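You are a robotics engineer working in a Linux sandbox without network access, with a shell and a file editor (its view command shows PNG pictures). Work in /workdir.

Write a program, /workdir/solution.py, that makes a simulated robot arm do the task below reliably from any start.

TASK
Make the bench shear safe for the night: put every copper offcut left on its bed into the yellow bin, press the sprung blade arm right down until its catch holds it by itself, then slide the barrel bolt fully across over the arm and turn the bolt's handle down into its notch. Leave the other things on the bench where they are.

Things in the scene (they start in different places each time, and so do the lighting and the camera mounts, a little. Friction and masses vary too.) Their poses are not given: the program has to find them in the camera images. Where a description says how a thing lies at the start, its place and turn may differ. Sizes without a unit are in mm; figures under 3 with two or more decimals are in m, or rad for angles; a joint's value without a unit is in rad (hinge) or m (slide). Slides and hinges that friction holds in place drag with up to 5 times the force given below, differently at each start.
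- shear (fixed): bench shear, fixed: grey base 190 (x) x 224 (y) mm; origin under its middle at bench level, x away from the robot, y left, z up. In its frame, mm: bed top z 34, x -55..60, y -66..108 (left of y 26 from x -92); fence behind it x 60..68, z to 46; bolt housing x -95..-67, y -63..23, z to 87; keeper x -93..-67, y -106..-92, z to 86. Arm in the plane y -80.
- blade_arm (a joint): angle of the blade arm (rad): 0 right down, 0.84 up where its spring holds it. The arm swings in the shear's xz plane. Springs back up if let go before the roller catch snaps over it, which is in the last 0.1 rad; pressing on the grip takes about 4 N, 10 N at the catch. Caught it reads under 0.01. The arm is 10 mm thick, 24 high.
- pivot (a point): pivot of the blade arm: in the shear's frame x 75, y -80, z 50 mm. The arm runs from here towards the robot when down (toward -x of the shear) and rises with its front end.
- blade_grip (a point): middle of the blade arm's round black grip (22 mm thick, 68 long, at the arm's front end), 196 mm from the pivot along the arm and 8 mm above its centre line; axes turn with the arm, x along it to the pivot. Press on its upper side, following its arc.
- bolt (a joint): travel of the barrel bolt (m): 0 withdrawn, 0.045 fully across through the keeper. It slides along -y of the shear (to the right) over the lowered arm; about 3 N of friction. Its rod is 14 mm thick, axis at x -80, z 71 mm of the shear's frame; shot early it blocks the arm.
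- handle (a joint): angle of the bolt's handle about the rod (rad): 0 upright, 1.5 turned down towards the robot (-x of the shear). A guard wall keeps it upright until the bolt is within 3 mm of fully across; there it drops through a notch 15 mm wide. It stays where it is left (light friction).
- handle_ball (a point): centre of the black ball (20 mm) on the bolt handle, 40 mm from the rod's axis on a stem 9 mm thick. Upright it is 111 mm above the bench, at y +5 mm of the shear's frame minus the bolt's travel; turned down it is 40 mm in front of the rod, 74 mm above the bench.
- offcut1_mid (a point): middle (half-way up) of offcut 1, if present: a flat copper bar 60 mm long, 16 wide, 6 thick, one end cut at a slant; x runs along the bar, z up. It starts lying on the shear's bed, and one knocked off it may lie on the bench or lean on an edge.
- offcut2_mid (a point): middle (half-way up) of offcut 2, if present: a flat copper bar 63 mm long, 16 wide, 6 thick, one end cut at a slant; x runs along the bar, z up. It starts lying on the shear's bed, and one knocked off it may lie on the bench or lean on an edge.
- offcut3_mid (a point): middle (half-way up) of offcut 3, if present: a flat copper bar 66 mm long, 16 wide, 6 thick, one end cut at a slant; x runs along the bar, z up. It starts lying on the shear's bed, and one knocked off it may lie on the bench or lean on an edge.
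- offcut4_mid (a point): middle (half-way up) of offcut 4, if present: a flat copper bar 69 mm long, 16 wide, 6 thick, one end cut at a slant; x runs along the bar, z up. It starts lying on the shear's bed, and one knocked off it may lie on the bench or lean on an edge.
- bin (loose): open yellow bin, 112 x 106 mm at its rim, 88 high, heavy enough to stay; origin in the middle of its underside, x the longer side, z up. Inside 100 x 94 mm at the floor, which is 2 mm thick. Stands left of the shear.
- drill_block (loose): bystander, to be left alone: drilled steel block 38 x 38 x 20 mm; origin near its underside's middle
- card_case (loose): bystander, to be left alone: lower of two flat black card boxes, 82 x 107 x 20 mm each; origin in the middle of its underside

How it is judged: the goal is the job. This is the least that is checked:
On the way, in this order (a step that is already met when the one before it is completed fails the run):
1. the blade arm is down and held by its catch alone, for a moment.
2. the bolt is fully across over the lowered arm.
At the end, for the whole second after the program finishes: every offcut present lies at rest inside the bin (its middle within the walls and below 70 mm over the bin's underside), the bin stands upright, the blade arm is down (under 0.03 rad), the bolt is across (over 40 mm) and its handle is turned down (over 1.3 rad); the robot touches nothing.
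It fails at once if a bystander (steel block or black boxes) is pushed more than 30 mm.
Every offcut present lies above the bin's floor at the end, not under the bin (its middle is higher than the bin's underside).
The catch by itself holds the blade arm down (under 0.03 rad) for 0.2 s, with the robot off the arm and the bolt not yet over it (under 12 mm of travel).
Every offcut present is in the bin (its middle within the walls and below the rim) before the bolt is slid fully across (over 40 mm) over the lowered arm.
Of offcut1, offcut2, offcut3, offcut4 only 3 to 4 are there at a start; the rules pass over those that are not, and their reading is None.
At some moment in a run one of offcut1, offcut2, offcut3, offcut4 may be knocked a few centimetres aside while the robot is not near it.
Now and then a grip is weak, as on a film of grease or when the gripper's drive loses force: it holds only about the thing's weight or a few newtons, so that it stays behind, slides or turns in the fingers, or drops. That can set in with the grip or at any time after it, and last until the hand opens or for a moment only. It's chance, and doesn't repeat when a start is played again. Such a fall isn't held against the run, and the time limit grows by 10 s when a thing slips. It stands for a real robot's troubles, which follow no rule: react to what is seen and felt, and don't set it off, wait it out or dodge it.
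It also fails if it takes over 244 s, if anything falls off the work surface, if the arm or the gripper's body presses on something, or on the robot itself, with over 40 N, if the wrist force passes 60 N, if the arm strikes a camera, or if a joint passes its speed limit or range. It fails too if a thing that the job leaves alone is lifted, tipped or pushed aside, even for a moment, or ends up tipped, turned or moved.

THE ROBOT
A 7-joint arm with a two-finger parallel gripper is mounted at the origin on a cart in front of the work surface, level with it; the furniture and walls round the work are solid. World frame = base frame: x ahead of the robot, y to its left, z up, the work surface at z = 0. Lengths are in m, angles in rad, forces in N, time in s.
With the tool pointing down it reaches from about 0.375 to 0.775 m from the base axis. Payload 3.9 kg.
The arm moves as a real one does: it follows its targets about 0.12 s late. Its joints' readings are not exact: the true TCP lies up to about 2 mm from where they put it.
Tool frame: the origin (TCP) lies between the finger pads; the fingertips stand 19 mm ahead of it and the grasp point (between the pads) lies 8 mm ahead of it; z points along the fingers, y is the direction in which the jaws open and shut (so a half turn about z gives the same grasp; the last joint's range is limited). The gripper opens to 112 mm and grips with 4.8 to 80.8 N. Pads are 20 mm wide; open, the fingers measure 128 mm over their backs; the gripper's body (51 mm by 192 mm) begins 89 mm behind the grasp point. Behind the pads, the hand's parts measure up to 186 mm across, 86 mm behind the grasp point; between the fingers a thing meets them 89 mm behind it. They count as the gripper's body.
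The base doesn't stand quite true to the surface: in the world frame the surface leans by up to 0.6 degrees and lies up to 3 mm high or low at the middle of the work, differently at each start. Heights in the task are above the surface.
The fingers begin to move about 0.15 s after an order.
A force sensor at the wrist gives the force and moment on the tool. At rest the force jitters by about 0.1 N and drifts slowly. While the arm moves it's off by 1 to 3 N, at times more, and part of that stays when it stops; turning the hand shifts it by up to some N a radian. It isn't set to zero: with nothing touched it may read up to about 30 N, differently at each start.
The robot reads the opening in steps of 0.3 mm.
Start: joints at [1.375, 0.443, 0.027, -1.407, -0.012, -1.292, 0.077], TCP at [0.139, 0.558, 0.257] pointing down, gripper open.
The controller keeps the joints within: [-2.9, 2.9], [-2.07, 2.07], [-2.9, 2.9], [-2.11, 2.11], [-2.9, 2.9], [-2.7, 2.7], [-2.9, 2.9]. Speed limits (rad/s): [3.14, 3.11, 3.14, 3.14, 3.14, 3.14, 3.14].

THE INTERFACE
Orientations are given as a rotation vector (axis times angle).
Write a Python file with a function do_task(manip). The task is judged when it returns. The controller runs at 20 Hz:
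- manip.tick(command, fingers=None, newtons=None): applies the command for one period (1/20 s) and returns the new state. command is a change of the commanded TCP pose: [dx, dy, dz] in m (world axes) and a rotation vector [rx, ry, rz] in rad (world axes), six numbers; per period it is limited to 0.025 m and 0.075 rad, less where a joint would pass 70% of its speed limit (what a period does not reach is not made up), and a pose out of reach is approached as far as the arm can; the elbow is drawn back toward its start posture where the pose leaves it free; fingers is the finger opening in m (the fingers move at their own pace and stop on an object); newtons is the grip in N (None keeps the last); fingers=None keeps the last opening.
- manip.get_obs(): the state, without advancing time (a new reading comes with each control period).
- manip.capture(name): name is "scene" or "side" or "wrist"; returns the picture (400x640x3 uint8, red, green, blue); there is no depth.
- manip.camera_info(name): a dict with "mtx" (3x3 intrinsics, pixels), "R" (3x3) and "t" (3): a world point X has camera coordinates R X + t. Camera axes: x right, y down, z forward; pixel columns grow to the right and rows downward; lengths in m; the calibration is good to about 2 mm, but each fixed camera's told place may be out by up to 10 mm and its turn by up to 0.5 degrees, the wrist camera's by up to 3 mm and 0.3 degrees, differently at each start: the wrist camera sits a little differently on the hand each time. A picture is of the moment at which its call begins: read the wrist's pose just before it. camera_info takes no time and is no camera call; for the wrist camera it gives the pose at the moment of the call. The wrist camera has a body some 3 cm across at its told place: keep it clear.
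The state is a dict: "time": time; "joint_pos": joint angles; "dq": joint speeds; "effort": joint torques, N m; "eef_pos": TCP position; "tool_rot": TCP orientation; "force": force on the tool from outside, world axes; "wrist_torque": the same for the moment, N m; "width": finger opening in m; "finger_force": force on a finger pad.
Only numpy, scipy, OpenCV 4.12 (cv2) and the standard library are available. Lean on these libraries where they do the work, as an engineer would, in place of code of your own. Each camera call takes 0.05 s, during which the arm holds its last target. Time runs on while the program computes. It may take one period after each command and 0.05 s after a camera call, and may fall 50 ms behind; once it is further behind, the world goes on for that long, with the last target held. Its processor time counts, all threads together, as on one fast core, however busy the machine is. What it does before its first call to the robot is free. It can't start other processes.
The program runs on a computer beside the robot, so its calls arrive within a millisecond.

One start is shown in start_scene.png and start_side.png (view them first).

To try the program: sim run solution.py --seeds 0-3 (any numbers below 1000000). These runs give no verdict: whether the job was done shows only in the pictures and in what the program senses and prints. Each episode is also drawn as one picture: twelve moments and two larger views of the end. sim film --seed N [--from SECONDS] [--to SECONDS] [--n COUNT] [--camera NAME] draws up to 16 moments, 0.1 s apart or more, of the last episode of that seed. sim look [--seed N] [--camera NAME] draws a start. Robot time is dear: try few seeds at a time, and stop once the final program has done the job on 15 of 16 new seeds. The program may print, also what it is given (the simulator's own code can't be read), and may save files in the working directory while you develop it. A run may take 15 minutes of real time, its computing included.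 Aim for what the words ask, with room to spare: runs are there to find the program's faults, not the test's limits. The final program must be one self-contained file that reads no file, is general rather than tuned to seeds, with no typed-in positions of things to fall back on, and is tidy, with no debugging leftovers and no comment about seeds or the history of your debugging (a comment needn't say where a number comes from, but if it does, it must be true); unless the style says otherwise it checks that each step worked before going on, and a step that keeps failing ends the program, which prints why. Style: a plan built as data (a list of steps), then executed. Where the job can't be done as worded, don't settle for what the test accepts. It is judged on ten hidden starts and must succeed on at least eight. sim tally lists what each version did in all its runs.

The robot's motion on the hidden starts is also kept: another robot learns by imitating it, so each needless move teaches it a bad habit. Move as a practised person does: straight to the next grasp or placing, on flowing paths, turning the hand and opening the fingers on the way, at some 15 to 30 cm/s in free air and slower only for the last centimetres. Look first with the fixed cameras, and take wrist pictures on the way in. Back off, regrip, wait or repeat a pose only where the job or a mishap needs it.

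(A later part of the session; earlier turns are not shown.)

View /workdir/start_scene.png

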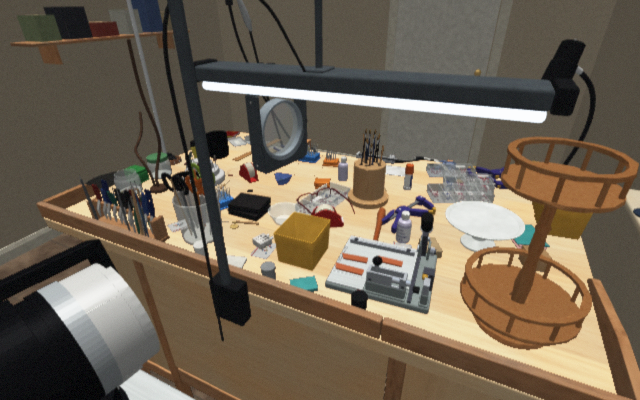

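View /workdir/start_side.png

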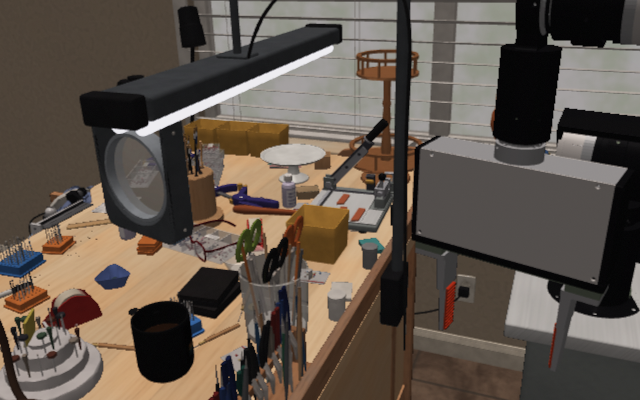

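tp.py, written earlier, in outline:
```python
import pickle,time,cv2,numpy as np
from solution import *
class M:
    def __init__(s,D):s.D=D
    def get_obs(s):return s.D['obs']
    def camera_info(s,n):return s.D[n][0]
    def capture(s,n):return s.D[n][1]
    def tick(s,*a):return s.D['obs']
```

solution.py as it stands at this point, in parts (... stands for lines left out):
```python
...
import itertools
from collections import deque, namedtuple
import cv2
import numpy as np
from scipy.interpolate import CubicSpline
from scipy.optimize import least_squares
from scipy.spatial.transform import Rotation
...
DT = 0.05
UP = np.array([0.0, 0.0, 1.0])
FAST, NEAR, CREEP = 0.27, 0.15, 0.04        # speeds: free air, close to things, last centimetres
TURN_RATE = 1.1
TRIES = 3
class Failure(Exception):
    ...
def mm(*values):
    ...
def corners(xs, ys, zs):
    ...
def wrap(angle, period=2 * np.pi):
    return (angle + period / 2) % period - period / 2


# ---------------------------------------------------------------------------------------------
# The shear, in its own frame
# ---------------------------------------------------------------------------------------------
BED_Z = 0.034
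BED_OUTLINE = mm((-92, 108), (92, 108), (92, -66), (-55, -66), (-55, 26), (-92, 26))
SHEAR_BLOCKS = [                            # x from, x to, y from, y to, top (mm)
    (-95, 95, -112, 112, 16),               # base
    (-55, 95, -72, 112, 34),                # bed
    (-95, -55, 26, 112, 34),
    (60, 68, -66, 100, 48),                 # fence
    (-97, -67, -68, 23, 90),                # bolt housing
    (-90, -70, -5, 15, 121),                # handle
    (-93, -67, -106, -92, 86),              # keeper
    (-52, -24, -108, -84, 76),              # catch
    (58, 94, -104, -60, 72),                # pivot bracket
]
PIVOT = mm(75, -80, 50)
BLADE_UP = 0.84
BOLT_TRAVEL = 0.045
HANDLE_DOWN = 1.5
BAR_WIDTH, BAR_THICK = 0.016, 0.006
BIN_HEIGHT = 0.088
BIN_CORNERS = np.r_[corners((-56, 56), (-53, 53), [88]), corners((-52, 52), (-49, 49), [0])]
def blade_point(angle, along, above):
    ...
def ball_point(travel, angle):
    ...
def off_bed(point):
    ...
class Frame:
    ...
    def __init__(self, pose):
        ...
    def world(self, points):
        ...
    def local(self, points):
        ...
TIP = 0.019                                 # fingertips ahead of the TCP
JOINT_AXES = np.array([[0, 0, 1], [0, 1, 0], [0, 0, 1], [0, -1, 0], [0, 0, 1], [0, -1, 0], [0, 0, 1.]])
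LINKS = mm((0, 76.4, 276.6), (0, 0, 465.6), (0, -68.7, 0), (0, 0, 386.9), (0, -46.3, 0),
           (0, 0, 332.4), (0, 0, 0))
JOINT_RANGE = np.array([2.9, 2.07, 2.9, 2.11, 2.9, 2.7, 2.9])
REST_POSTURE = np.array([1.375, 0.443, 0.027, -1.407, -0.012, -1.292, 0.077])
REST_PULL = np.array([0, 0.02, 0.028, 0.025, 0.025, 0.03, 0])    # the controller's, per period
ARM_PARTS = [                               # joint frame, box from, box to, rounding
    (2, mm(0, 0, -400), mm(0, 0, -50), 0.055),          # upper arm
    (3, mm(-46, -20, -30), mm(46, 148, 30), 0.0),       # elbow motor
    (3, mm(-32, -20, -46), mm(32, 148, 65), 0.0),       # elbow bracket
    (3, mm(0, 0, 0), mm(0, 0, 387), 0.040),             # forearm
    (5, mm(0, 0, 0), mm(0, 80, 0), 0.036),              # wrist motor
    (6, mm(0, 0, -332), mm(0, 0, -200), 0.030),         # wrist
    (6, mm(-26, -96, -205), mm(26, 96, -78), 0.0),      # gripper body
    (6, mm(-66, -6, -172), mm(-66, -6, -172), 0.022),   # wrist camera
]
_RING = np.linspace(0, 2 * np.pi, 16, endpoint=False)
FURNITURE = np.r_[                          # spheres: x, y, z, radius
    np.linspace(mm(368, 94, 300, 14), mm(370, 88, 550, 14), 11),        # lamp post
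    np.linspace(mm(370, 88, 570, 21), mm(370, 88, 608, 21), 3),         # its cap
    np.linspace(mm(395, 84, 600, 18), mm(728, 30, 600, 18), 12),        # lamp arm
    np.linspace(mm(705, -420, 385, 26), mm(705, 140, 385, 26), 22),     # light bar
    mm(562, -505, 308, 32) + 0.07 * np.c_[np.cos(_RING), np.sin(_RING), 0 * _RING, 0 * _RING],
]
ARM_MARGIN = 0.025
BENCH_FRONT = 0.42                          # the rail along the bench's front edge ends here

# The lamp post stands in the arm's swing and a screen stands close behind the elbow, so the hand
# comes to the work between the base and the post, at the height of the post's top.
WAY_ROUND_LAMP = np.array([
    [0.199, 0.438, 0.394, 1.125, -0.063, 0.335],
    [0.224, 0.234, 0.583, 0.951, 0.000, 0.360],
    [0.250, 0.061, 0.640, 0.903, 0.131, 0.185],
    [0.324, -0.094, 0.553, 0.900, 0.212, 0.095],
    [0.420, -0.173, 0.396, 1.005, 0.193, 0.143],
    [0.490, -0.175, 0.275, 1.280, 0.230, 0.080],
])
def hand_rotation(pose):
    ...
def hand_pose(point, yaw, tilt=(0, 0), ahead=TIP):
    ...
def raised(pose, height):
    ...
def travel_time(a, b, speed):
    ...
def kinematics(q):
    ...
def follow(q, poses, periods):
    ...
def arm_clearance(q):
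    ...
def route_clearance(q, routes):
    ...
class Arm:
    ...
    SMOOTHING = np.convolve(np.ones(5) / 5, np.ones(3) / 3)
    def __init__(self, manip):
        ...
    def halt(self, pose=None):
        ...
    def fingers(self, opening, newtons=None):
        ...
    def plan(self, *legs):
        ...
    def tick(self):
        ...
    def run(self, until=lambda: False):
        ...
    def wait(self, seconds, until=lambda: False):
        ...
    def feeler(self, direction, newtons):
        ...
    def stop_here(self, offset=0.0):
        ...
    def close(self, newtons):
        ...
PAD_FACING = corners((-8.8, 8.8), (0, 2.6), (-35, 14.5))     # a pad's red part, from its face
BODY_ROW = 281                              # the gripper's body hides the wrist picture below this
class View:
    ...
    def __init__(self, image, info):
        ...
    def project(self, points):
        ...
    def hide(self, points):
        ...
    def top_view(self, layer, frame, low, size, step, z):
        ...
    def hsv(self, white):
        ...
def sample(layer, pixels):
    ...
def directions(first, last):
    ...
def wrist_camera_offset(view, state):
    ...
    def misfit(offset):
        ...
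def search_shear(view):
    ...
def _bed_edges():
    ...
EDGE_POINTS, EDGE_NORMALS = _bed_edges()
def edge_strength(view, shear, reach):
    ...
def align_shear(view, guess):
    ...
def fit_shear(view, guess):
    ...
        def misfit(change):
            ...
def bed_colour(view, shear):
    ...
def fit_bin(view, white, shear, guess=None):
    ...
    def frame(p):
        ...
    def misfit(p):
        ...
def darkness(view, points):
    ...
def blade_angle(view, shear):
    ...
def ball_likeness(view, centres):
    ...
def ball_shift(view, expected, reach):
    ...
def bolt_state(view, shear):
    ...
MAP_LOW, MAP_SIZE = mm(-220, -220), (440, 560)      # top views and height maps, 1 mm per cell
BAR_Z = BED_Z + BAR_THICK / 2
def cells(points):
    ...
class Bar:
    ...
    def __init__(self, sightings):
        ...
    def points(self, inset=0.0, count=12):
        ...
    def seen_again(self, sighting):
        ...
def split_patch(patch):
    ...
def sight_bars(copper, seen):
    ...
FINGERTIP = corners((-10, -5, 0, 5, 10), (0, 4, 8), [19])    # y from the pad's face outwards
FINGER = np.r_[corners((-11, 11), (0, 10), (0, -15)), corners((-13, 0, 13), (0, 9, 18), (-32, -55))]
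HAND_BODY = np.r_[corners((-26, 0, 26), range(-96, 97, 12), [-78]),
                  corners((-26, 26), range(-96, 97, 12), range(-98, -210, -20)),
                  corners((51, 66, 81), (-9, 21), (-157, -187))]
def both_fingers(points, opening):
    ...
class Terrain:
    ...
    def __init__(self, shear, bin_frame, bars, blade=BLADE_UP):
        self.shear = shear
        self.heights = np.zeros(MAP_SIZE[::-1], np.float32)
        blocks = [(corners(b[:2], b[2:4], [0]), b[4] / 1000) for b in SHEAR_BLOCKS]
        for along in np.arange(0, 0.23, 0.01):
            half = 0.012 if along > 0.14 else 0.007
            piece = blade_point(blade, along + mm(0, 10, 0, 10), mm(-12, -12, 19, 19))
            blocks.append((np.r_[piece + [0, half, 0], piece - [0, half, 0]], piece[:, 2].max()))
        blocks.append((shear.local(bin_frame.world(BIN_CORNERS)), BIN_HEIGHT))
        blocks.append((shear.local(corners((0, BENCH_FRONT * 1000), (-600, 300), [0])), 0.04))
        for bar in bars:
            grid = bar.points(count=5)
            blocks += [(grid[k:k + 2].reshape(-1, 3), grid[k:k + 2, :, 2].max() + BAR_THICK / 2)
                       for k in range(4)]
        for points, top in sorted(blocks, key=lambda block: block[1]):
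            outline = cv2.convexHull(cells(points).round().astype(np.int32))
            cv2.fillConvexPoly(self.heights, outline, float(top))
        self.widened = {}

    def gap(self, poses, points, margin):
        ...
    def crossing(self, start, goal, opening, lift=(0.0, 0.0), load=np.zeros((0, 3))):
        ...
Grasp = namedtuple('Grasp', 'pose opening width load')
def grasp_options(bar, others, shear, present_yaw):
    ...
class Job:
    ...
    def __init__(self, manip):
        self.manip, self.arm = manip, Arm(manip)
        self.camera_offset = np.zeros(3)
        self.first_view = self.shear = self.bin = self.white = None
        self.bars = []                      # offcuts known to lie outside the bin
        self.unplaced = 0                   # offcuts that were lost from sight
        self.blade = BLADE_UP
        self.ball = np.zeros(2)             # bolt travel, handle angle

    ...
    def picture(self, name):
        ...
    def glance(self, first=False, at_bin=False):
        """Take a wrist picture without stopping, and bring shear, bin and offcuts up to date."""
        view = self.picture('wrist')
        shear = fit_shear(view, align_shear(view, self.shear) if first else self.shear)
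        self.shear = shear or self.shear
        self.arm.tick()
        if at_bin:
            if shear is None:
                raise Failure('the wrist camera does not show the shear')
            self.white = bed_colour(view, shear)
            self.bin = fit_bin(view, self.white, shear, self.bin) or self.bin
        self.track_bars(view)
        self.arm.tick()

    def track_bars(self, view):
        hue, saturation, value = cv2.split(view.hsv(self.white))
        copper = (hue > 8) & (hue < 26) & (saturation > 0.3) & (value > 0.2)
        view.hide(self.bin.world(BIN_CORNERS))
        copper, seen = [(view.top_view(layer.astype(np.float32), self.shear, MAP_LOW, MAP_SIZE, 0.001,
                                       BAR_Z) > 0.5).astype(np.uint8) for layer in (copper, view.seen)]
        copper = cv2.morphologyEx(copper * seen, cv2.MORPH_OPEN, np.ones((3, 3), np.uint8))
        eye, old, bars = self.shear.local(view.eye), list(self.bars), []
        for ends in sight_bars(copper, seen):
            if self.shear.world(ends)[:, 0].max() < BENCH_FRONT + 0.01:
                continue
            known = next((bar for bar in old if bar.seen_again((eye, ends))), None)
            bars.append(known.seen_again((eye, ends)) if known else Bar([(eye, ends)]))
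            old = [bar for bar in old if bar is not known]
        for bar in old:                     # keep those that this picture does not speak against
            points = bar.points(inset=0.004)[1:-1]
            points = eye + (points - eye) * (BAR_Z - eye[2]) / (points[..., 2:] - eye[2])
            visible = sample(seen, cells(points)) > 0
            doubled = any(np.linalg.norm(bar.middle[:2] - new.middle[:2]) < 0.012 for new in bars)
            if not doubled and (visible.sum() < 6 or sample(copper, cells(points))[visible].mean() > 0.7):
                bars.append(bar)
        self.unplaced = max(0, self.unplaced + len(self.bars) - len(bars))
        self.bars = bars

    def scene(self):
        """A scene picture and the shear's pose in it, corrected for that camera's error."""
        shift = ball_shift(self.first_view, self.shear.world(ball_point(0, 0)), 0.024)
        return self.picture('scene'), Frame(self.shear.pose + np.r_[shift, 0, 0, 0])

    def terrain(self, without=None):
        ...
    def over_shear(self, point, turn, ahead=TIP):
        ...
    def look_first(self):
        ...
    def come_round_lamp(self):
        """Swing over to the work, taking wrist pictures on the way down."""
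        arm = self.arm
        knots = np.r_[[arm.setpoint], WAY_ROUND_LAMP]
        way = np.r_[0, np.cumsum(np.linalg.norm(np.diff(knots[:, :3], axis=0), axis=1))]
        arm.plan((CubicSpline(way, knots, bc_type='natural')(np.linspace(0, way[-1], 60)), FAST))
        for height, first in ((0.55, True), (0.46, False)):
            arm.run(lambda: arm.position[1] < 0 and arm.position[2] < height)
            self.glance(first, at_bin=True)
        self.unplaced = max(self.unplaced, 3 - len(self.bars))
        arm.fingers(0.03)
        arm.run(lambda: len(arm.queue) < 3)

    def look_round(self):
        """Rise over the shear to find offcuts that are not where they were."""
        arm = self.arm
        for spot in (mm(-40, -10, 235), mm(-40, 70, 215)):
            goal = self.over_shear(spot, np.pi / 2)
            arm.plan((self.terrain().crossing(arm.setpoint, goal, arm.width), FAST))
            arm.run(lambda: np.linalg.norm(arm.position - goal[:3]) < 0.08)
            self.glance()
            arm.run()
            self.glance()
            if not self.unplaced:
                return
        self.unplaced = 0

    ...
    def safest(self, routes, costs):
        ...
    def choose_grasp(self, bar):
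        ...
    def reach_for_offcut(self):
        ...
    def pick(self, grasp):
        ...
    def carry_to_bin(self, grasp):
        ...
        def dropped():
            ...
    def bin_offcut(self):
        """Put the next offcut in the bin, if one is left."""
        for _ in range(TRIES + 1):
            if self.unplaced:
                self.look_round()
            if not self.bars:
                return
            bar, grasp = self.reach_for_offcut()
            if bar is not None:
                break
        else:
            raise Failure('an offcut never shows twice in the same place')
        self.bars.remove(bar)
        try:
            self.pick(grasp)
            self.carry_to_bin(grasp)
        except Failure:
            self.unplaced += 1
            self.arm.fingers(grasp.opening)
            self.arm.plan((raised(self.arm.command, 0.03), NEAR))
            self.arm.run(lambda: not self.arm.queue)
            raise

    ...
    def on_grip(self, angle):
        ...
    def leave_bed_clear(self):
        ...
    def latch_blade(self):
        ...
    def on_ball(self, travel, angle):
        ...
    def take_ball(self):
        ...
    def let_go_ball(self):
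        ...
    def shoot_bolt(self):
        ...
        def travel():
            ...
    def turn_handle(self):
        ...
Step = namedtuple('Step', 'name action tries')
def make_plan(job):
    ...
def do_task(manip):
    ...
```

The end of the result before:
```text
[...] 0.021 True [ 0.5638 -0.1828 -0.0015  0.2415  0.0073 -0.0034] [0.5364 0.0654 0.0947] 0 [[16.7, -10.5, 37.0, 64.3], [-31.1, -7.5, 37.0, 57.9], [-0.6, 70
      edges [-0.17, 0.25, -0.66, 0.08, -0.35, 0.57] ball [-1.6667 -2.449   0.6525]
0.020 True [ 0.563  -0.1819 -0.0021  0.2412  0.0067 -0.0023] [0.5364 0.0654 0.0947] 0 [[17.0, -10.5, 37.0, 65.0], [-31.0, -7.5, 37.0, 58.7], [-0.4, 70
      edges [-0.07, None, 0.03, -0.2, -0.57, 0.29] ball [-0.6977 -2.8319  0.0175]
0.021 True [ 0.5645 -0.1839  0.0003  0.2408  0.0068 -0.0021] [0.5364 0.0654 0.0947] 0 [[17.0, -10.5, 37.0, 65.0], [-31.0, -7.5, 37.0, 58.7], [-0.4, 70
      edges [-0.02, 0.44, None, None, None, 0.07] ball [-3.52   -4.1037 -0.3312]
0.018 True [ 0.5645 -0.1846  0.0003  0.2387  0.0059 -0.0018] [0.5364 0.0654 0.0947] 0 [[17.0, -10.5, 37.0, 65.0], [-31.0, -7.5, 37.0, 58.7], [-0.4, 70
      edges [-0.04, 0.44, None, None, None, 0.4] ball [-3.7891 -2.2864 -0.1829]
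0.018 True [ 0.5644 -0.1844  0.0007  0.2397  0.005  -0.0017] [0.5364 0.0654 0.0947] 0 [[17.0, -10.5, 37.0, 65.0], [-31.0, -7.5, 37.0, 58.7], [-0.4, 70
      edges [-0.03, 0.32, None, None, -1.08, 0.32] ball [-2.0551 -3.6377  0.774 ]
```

```bash
cd /workdir; cat > t6.py <<'E'
from tp import *
I=[]
L,P=pickle.load(open('d/s7.pkl','rb'));m=M({'obs':P[0][3],'scene':P[0][1:3],'wrist':P[2][1:3]});j=Job(m);j.look_first()
for i,p in enumerate([p for p in P if p[0]=='wrist'][1:]):
    m.D={'obs':p[3],'wrist':p[1:3]};j.glance(i==0,i<2)
    if i in(5,7):
        v=j.picture('wrist');k=5
        im=cv2.resize(v.image[...,::-1],None,fx=k,fy=k,interpolation=cv2.INTER_CUBIC)
        Q=lambda X:((v.project(j.shear.world(X))+.5)*k).astype(np.int32)
        for b in[(-95,-67,-63,23,87),(-93,-67,-106,-92,86),(60,68,-66,108,46),(-55,60,-66,108,34)]:
            cv2.polylines(im,[Q(corners(b[:2],b[2:4],[b[4]])[[0,1,3,2]])],1,(0,0,255))
        cv2.polylines(im,[Q(blade_point(.84,mm(0,162,230),.008))],0,(0,255,0))
        cv2.circle(im,tuple(map(int,Q(ball_point(0,0)))),3,(0,255,0),-1)
        I.append(im[150:1400,1100:2500] if i==5 else im[:1000,950:2350])
cv2.imwrite('d/a.png',np.vstack(I))
E
python3 t6.py
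```

View /workdir/d/a.png

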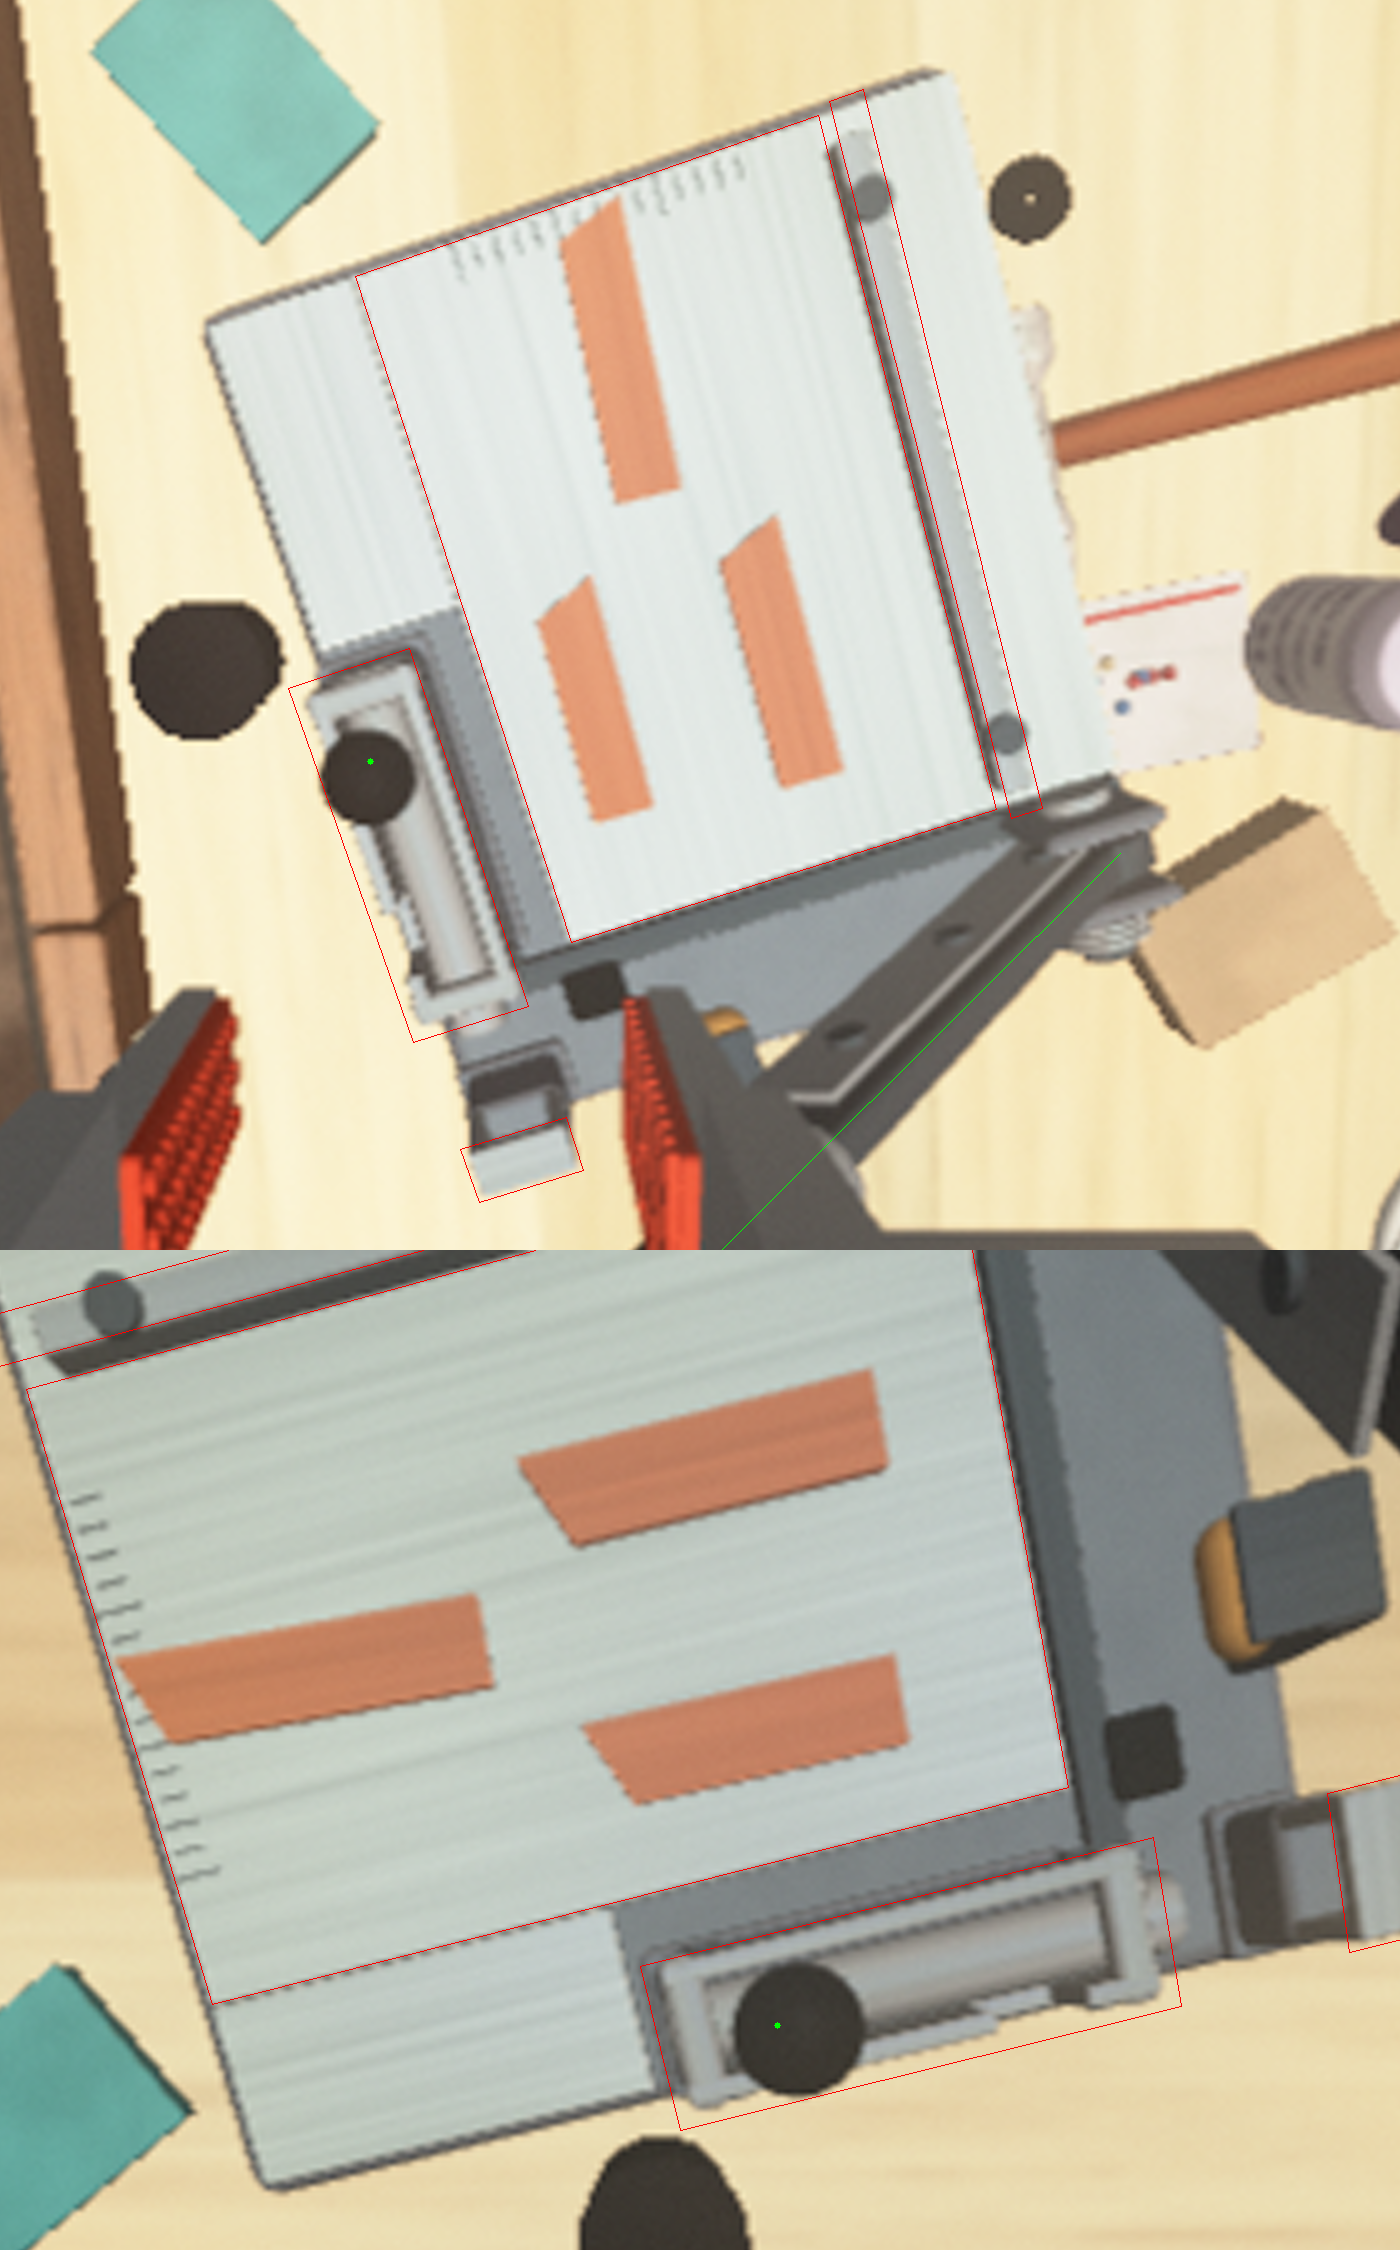

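```bash
cd /workdir; python3 - <<'E'
s=open('solution.py').read()
s=s.replace("BED_OUTLINE = mm((-92, 108), (92, 108), (92, -66), (-55, -66), (-55, 26), (-92, 26))",
"BED_OUTLINE = mm((-92, 107.4), (92, 107.4), (92, -65.2), (-55, -65.2), (-55, 26.3), (-92, 26.3))")
s=s.replace('''        view.hide(self.bin.world(BIN_CORNERS))
''','''        view.hide(self.bin.world(BIN_CORNERS))
        view.hide(FRONT_RAIL)
''').replace('''            if self.shear.world(ends)[:, 0].max() < BENCH_FRONT + 0.01:
                continue
''','')
s=s.replace("BENCH_FRONT = 0.42                          # the rail along the bench's front edge ends here","FRONT_RAIL = corners((300, 420), (-500, 250), (0, 40))      # the bench's front edge")
s=s.replace("shear.local(corners((0, BENCH_FRONT * 1000), (-600, 300), [0])), 0.04)","shear.local(FRONT_RAIL), FRONT_RAIL[:, 2].max())")
s=s.replace('''        shift = ball_shift(self.first_view, self.shear.world(ball_point(0, 0)), 0.024)
''','''        shift = ball_shift(self.first_view, self.shear.world(self.first_ball), 0.024)
''')
s=s.replace("self.first_view = self.shear = self.bin = self.white = None","self.shear = self.bin = self.white = None\n        self.first_view = self.first_ball = None")
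s=s.replace('''        self.track_bars(view)
        self.arm.tick()
''','''        self.track_bars(view)
        self.arm.tick()
        return view
''')
s=s.replace('''            self.glance(first, at_bin=True)
''','''            view = self.glance(first, at_bin=True)
        self.ball = bolt_state(view, self.shear)
        self.first_ball = ball_point(*self.ball)
''')
s=s.replace("    def look_round","    def look_round")
open('solution.py','w').write(s)
E
mkdir -p logs; cat > dev.py <<'E'
import sys,pickle,zlib,numpy as np,traceback
sys.path.insert(0,'/workdir')
import solution as S
np.set_printoptions(precision=4,suppress=True,linewidth=170)
class Log:
    def __init__(s,m):s.m=m;s.L=[];s.P=[];s.job=None
    def get_obs(s):return s.m.get_obs()
    def camera_info(s,n):return s.m.camera_info(n)
    def capture(s,n):
        o=s.m.get_obs();c=s.m.camera_info(n);im=s.m.capture(n);s.P.append((n,c,im,o));return im
    def tick(s,*a):
        o=s.m.tick(*a);s.L.append((s.job.arm.command,o,a));return o
def do_task(m):
    g=Log(m);EV=[]
    def hook(n):
        f=getattr(S.Job,n)
        def w(j,*a,**k):
            g.job=j;t=m.get_obs()['time']
            try:return f(j,*a,**k)
            finally:
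                o=m.get_obs();EV.append((n,t,o['time'],j.shear,j.bin,list(j.bars),j.camera_offset,len(g.P),j.unplaced,j.ball,j.blade,a if n=='pick' else None))
                if n in('look_round',):print('%.1f'%t,n,len(j.bars))
        setattr(S.Job,n,w)
    for n in 'look_first glance look_round choose_grasp pick carry_to_bin leave_bed_clear latch_blade take_ball shoot_bolt turn_handle let_go_ball'.split():hook(n)
    try:S.do_task(g)
    except BaseException:print(traceback.format_exc()[-900:]);raise
    finally:
        k=zlib.crc32(g.P[1][1]['t'].tobytes());print('log',k)
        pickle.dump((g.L,g.P,EV),open('logs/%d.pkl'%k,'wb'))
E
cat > an.py <<'E'
import sys,pickle,numpy as np,cv2
from solution import *
np.set_printoptions(precision=1,suppress=True,linewidth=190,legacy='1.25')
L,P,EV=pickle.load(open('logs/%s.pkl'%sys.argv[1],'rb'))
T=np.array([o['time'] for _,o,_ in L]);Q=np.array([o['joint_pos'] for _,o,_ in L]);g=arm_clearance(Q)
print('min clear',g.min(),T[g.argmin()],'gaps',[(round(T[i],1),round(d,2)) for i,d in enumerate(np.diff(T)) if d>.11])
if len(sys.argv)==2:
  for e in EV:
    if e[0]=='glance':print('   %.1f glance'%e[1],e[3].pose*1000,e[8],[(b.middle*1000).round().tolist() for b in e[5]])
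    else:print(e[0],'%.2f %.2f'%e[1:3],e[9]*[1000,100],e[10],(np.r_[e[11][0].pose,e[11][0].opening]*1000) if e[11] else '')
  I=[p[2][...,::-1].copy() for p in P[2:]]
  for im,p in zip(I,P[2:]):cv2.putText(im,'%.1f'%p[3]['time'],(5,390),0,1,(0,255,0),2)
  while len(I)%4:I.append(I[0]*0)
  cv2.imwrite('d/a.png',cv2.resize(np.vstack([np.hstack(I[i:i+4]) for i in range(0,len(I),4)]),None,fx=.75,fy=.75,interpolation=cv2.INTER_AREA))
else:
  a,b=map(float,sys.argv[2:4]);st=int(sys.argv[4]) if len(sys.argv)>4 else 1
  f0=None
  for (c,o,arg),gg in list(zip(L,g))[::st]:
    if a<=o['time']<=b:
        sh=[e for e in EV if e[2]<=o['time']][-1][3]
        if f0 is None:f0=o['force']
        tip=o['eef_pos']+Rotation.from_rotvec(o['tool_rot']).apply([0,0,TIP])
        print('%.2f'%o['time'],sh.local(tip)*1000,'err',(c[:3]-o['eef_pos'])@sh.rot*1000,'F',(o['force']-f0)@sh.rot,'w %.1f ff %.1f cl %d'%(o['width']*1000,o['finger_force'],gg*1000))
E
sim run dev.py --seeds 0
```

```text
seed 0: ran (36.85 s)
  peaks (forces smoothed over 0.04 s; joint_speed as a share of its limit): {'wrist_N': 53.57, 'joint_speed': 0.32}
  printed:
    bin offcut 4 (if there is one): the offcut slipped out of the fingers
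    20.4 look_round 1
    bin offcut 4 (if there is one): the offcut slipped out of the fingers
    24.1 look_round 1
    bin offcut 4 (if there is one): the offcut slipped out of the fingers
    27.9 look_round 1
    bin offcut 4 (if there is one): the offcut slipped out of the fingers
    31.6 look_round 1
    bin offcut 4 (if there is one): the fingers did not close on the offcut
    Stopped: could not bin offcut 4 (if there is one).
    log 87704176
seed 0 drawn, picture: /workdir/pics/film_34_0.png
1 run
```

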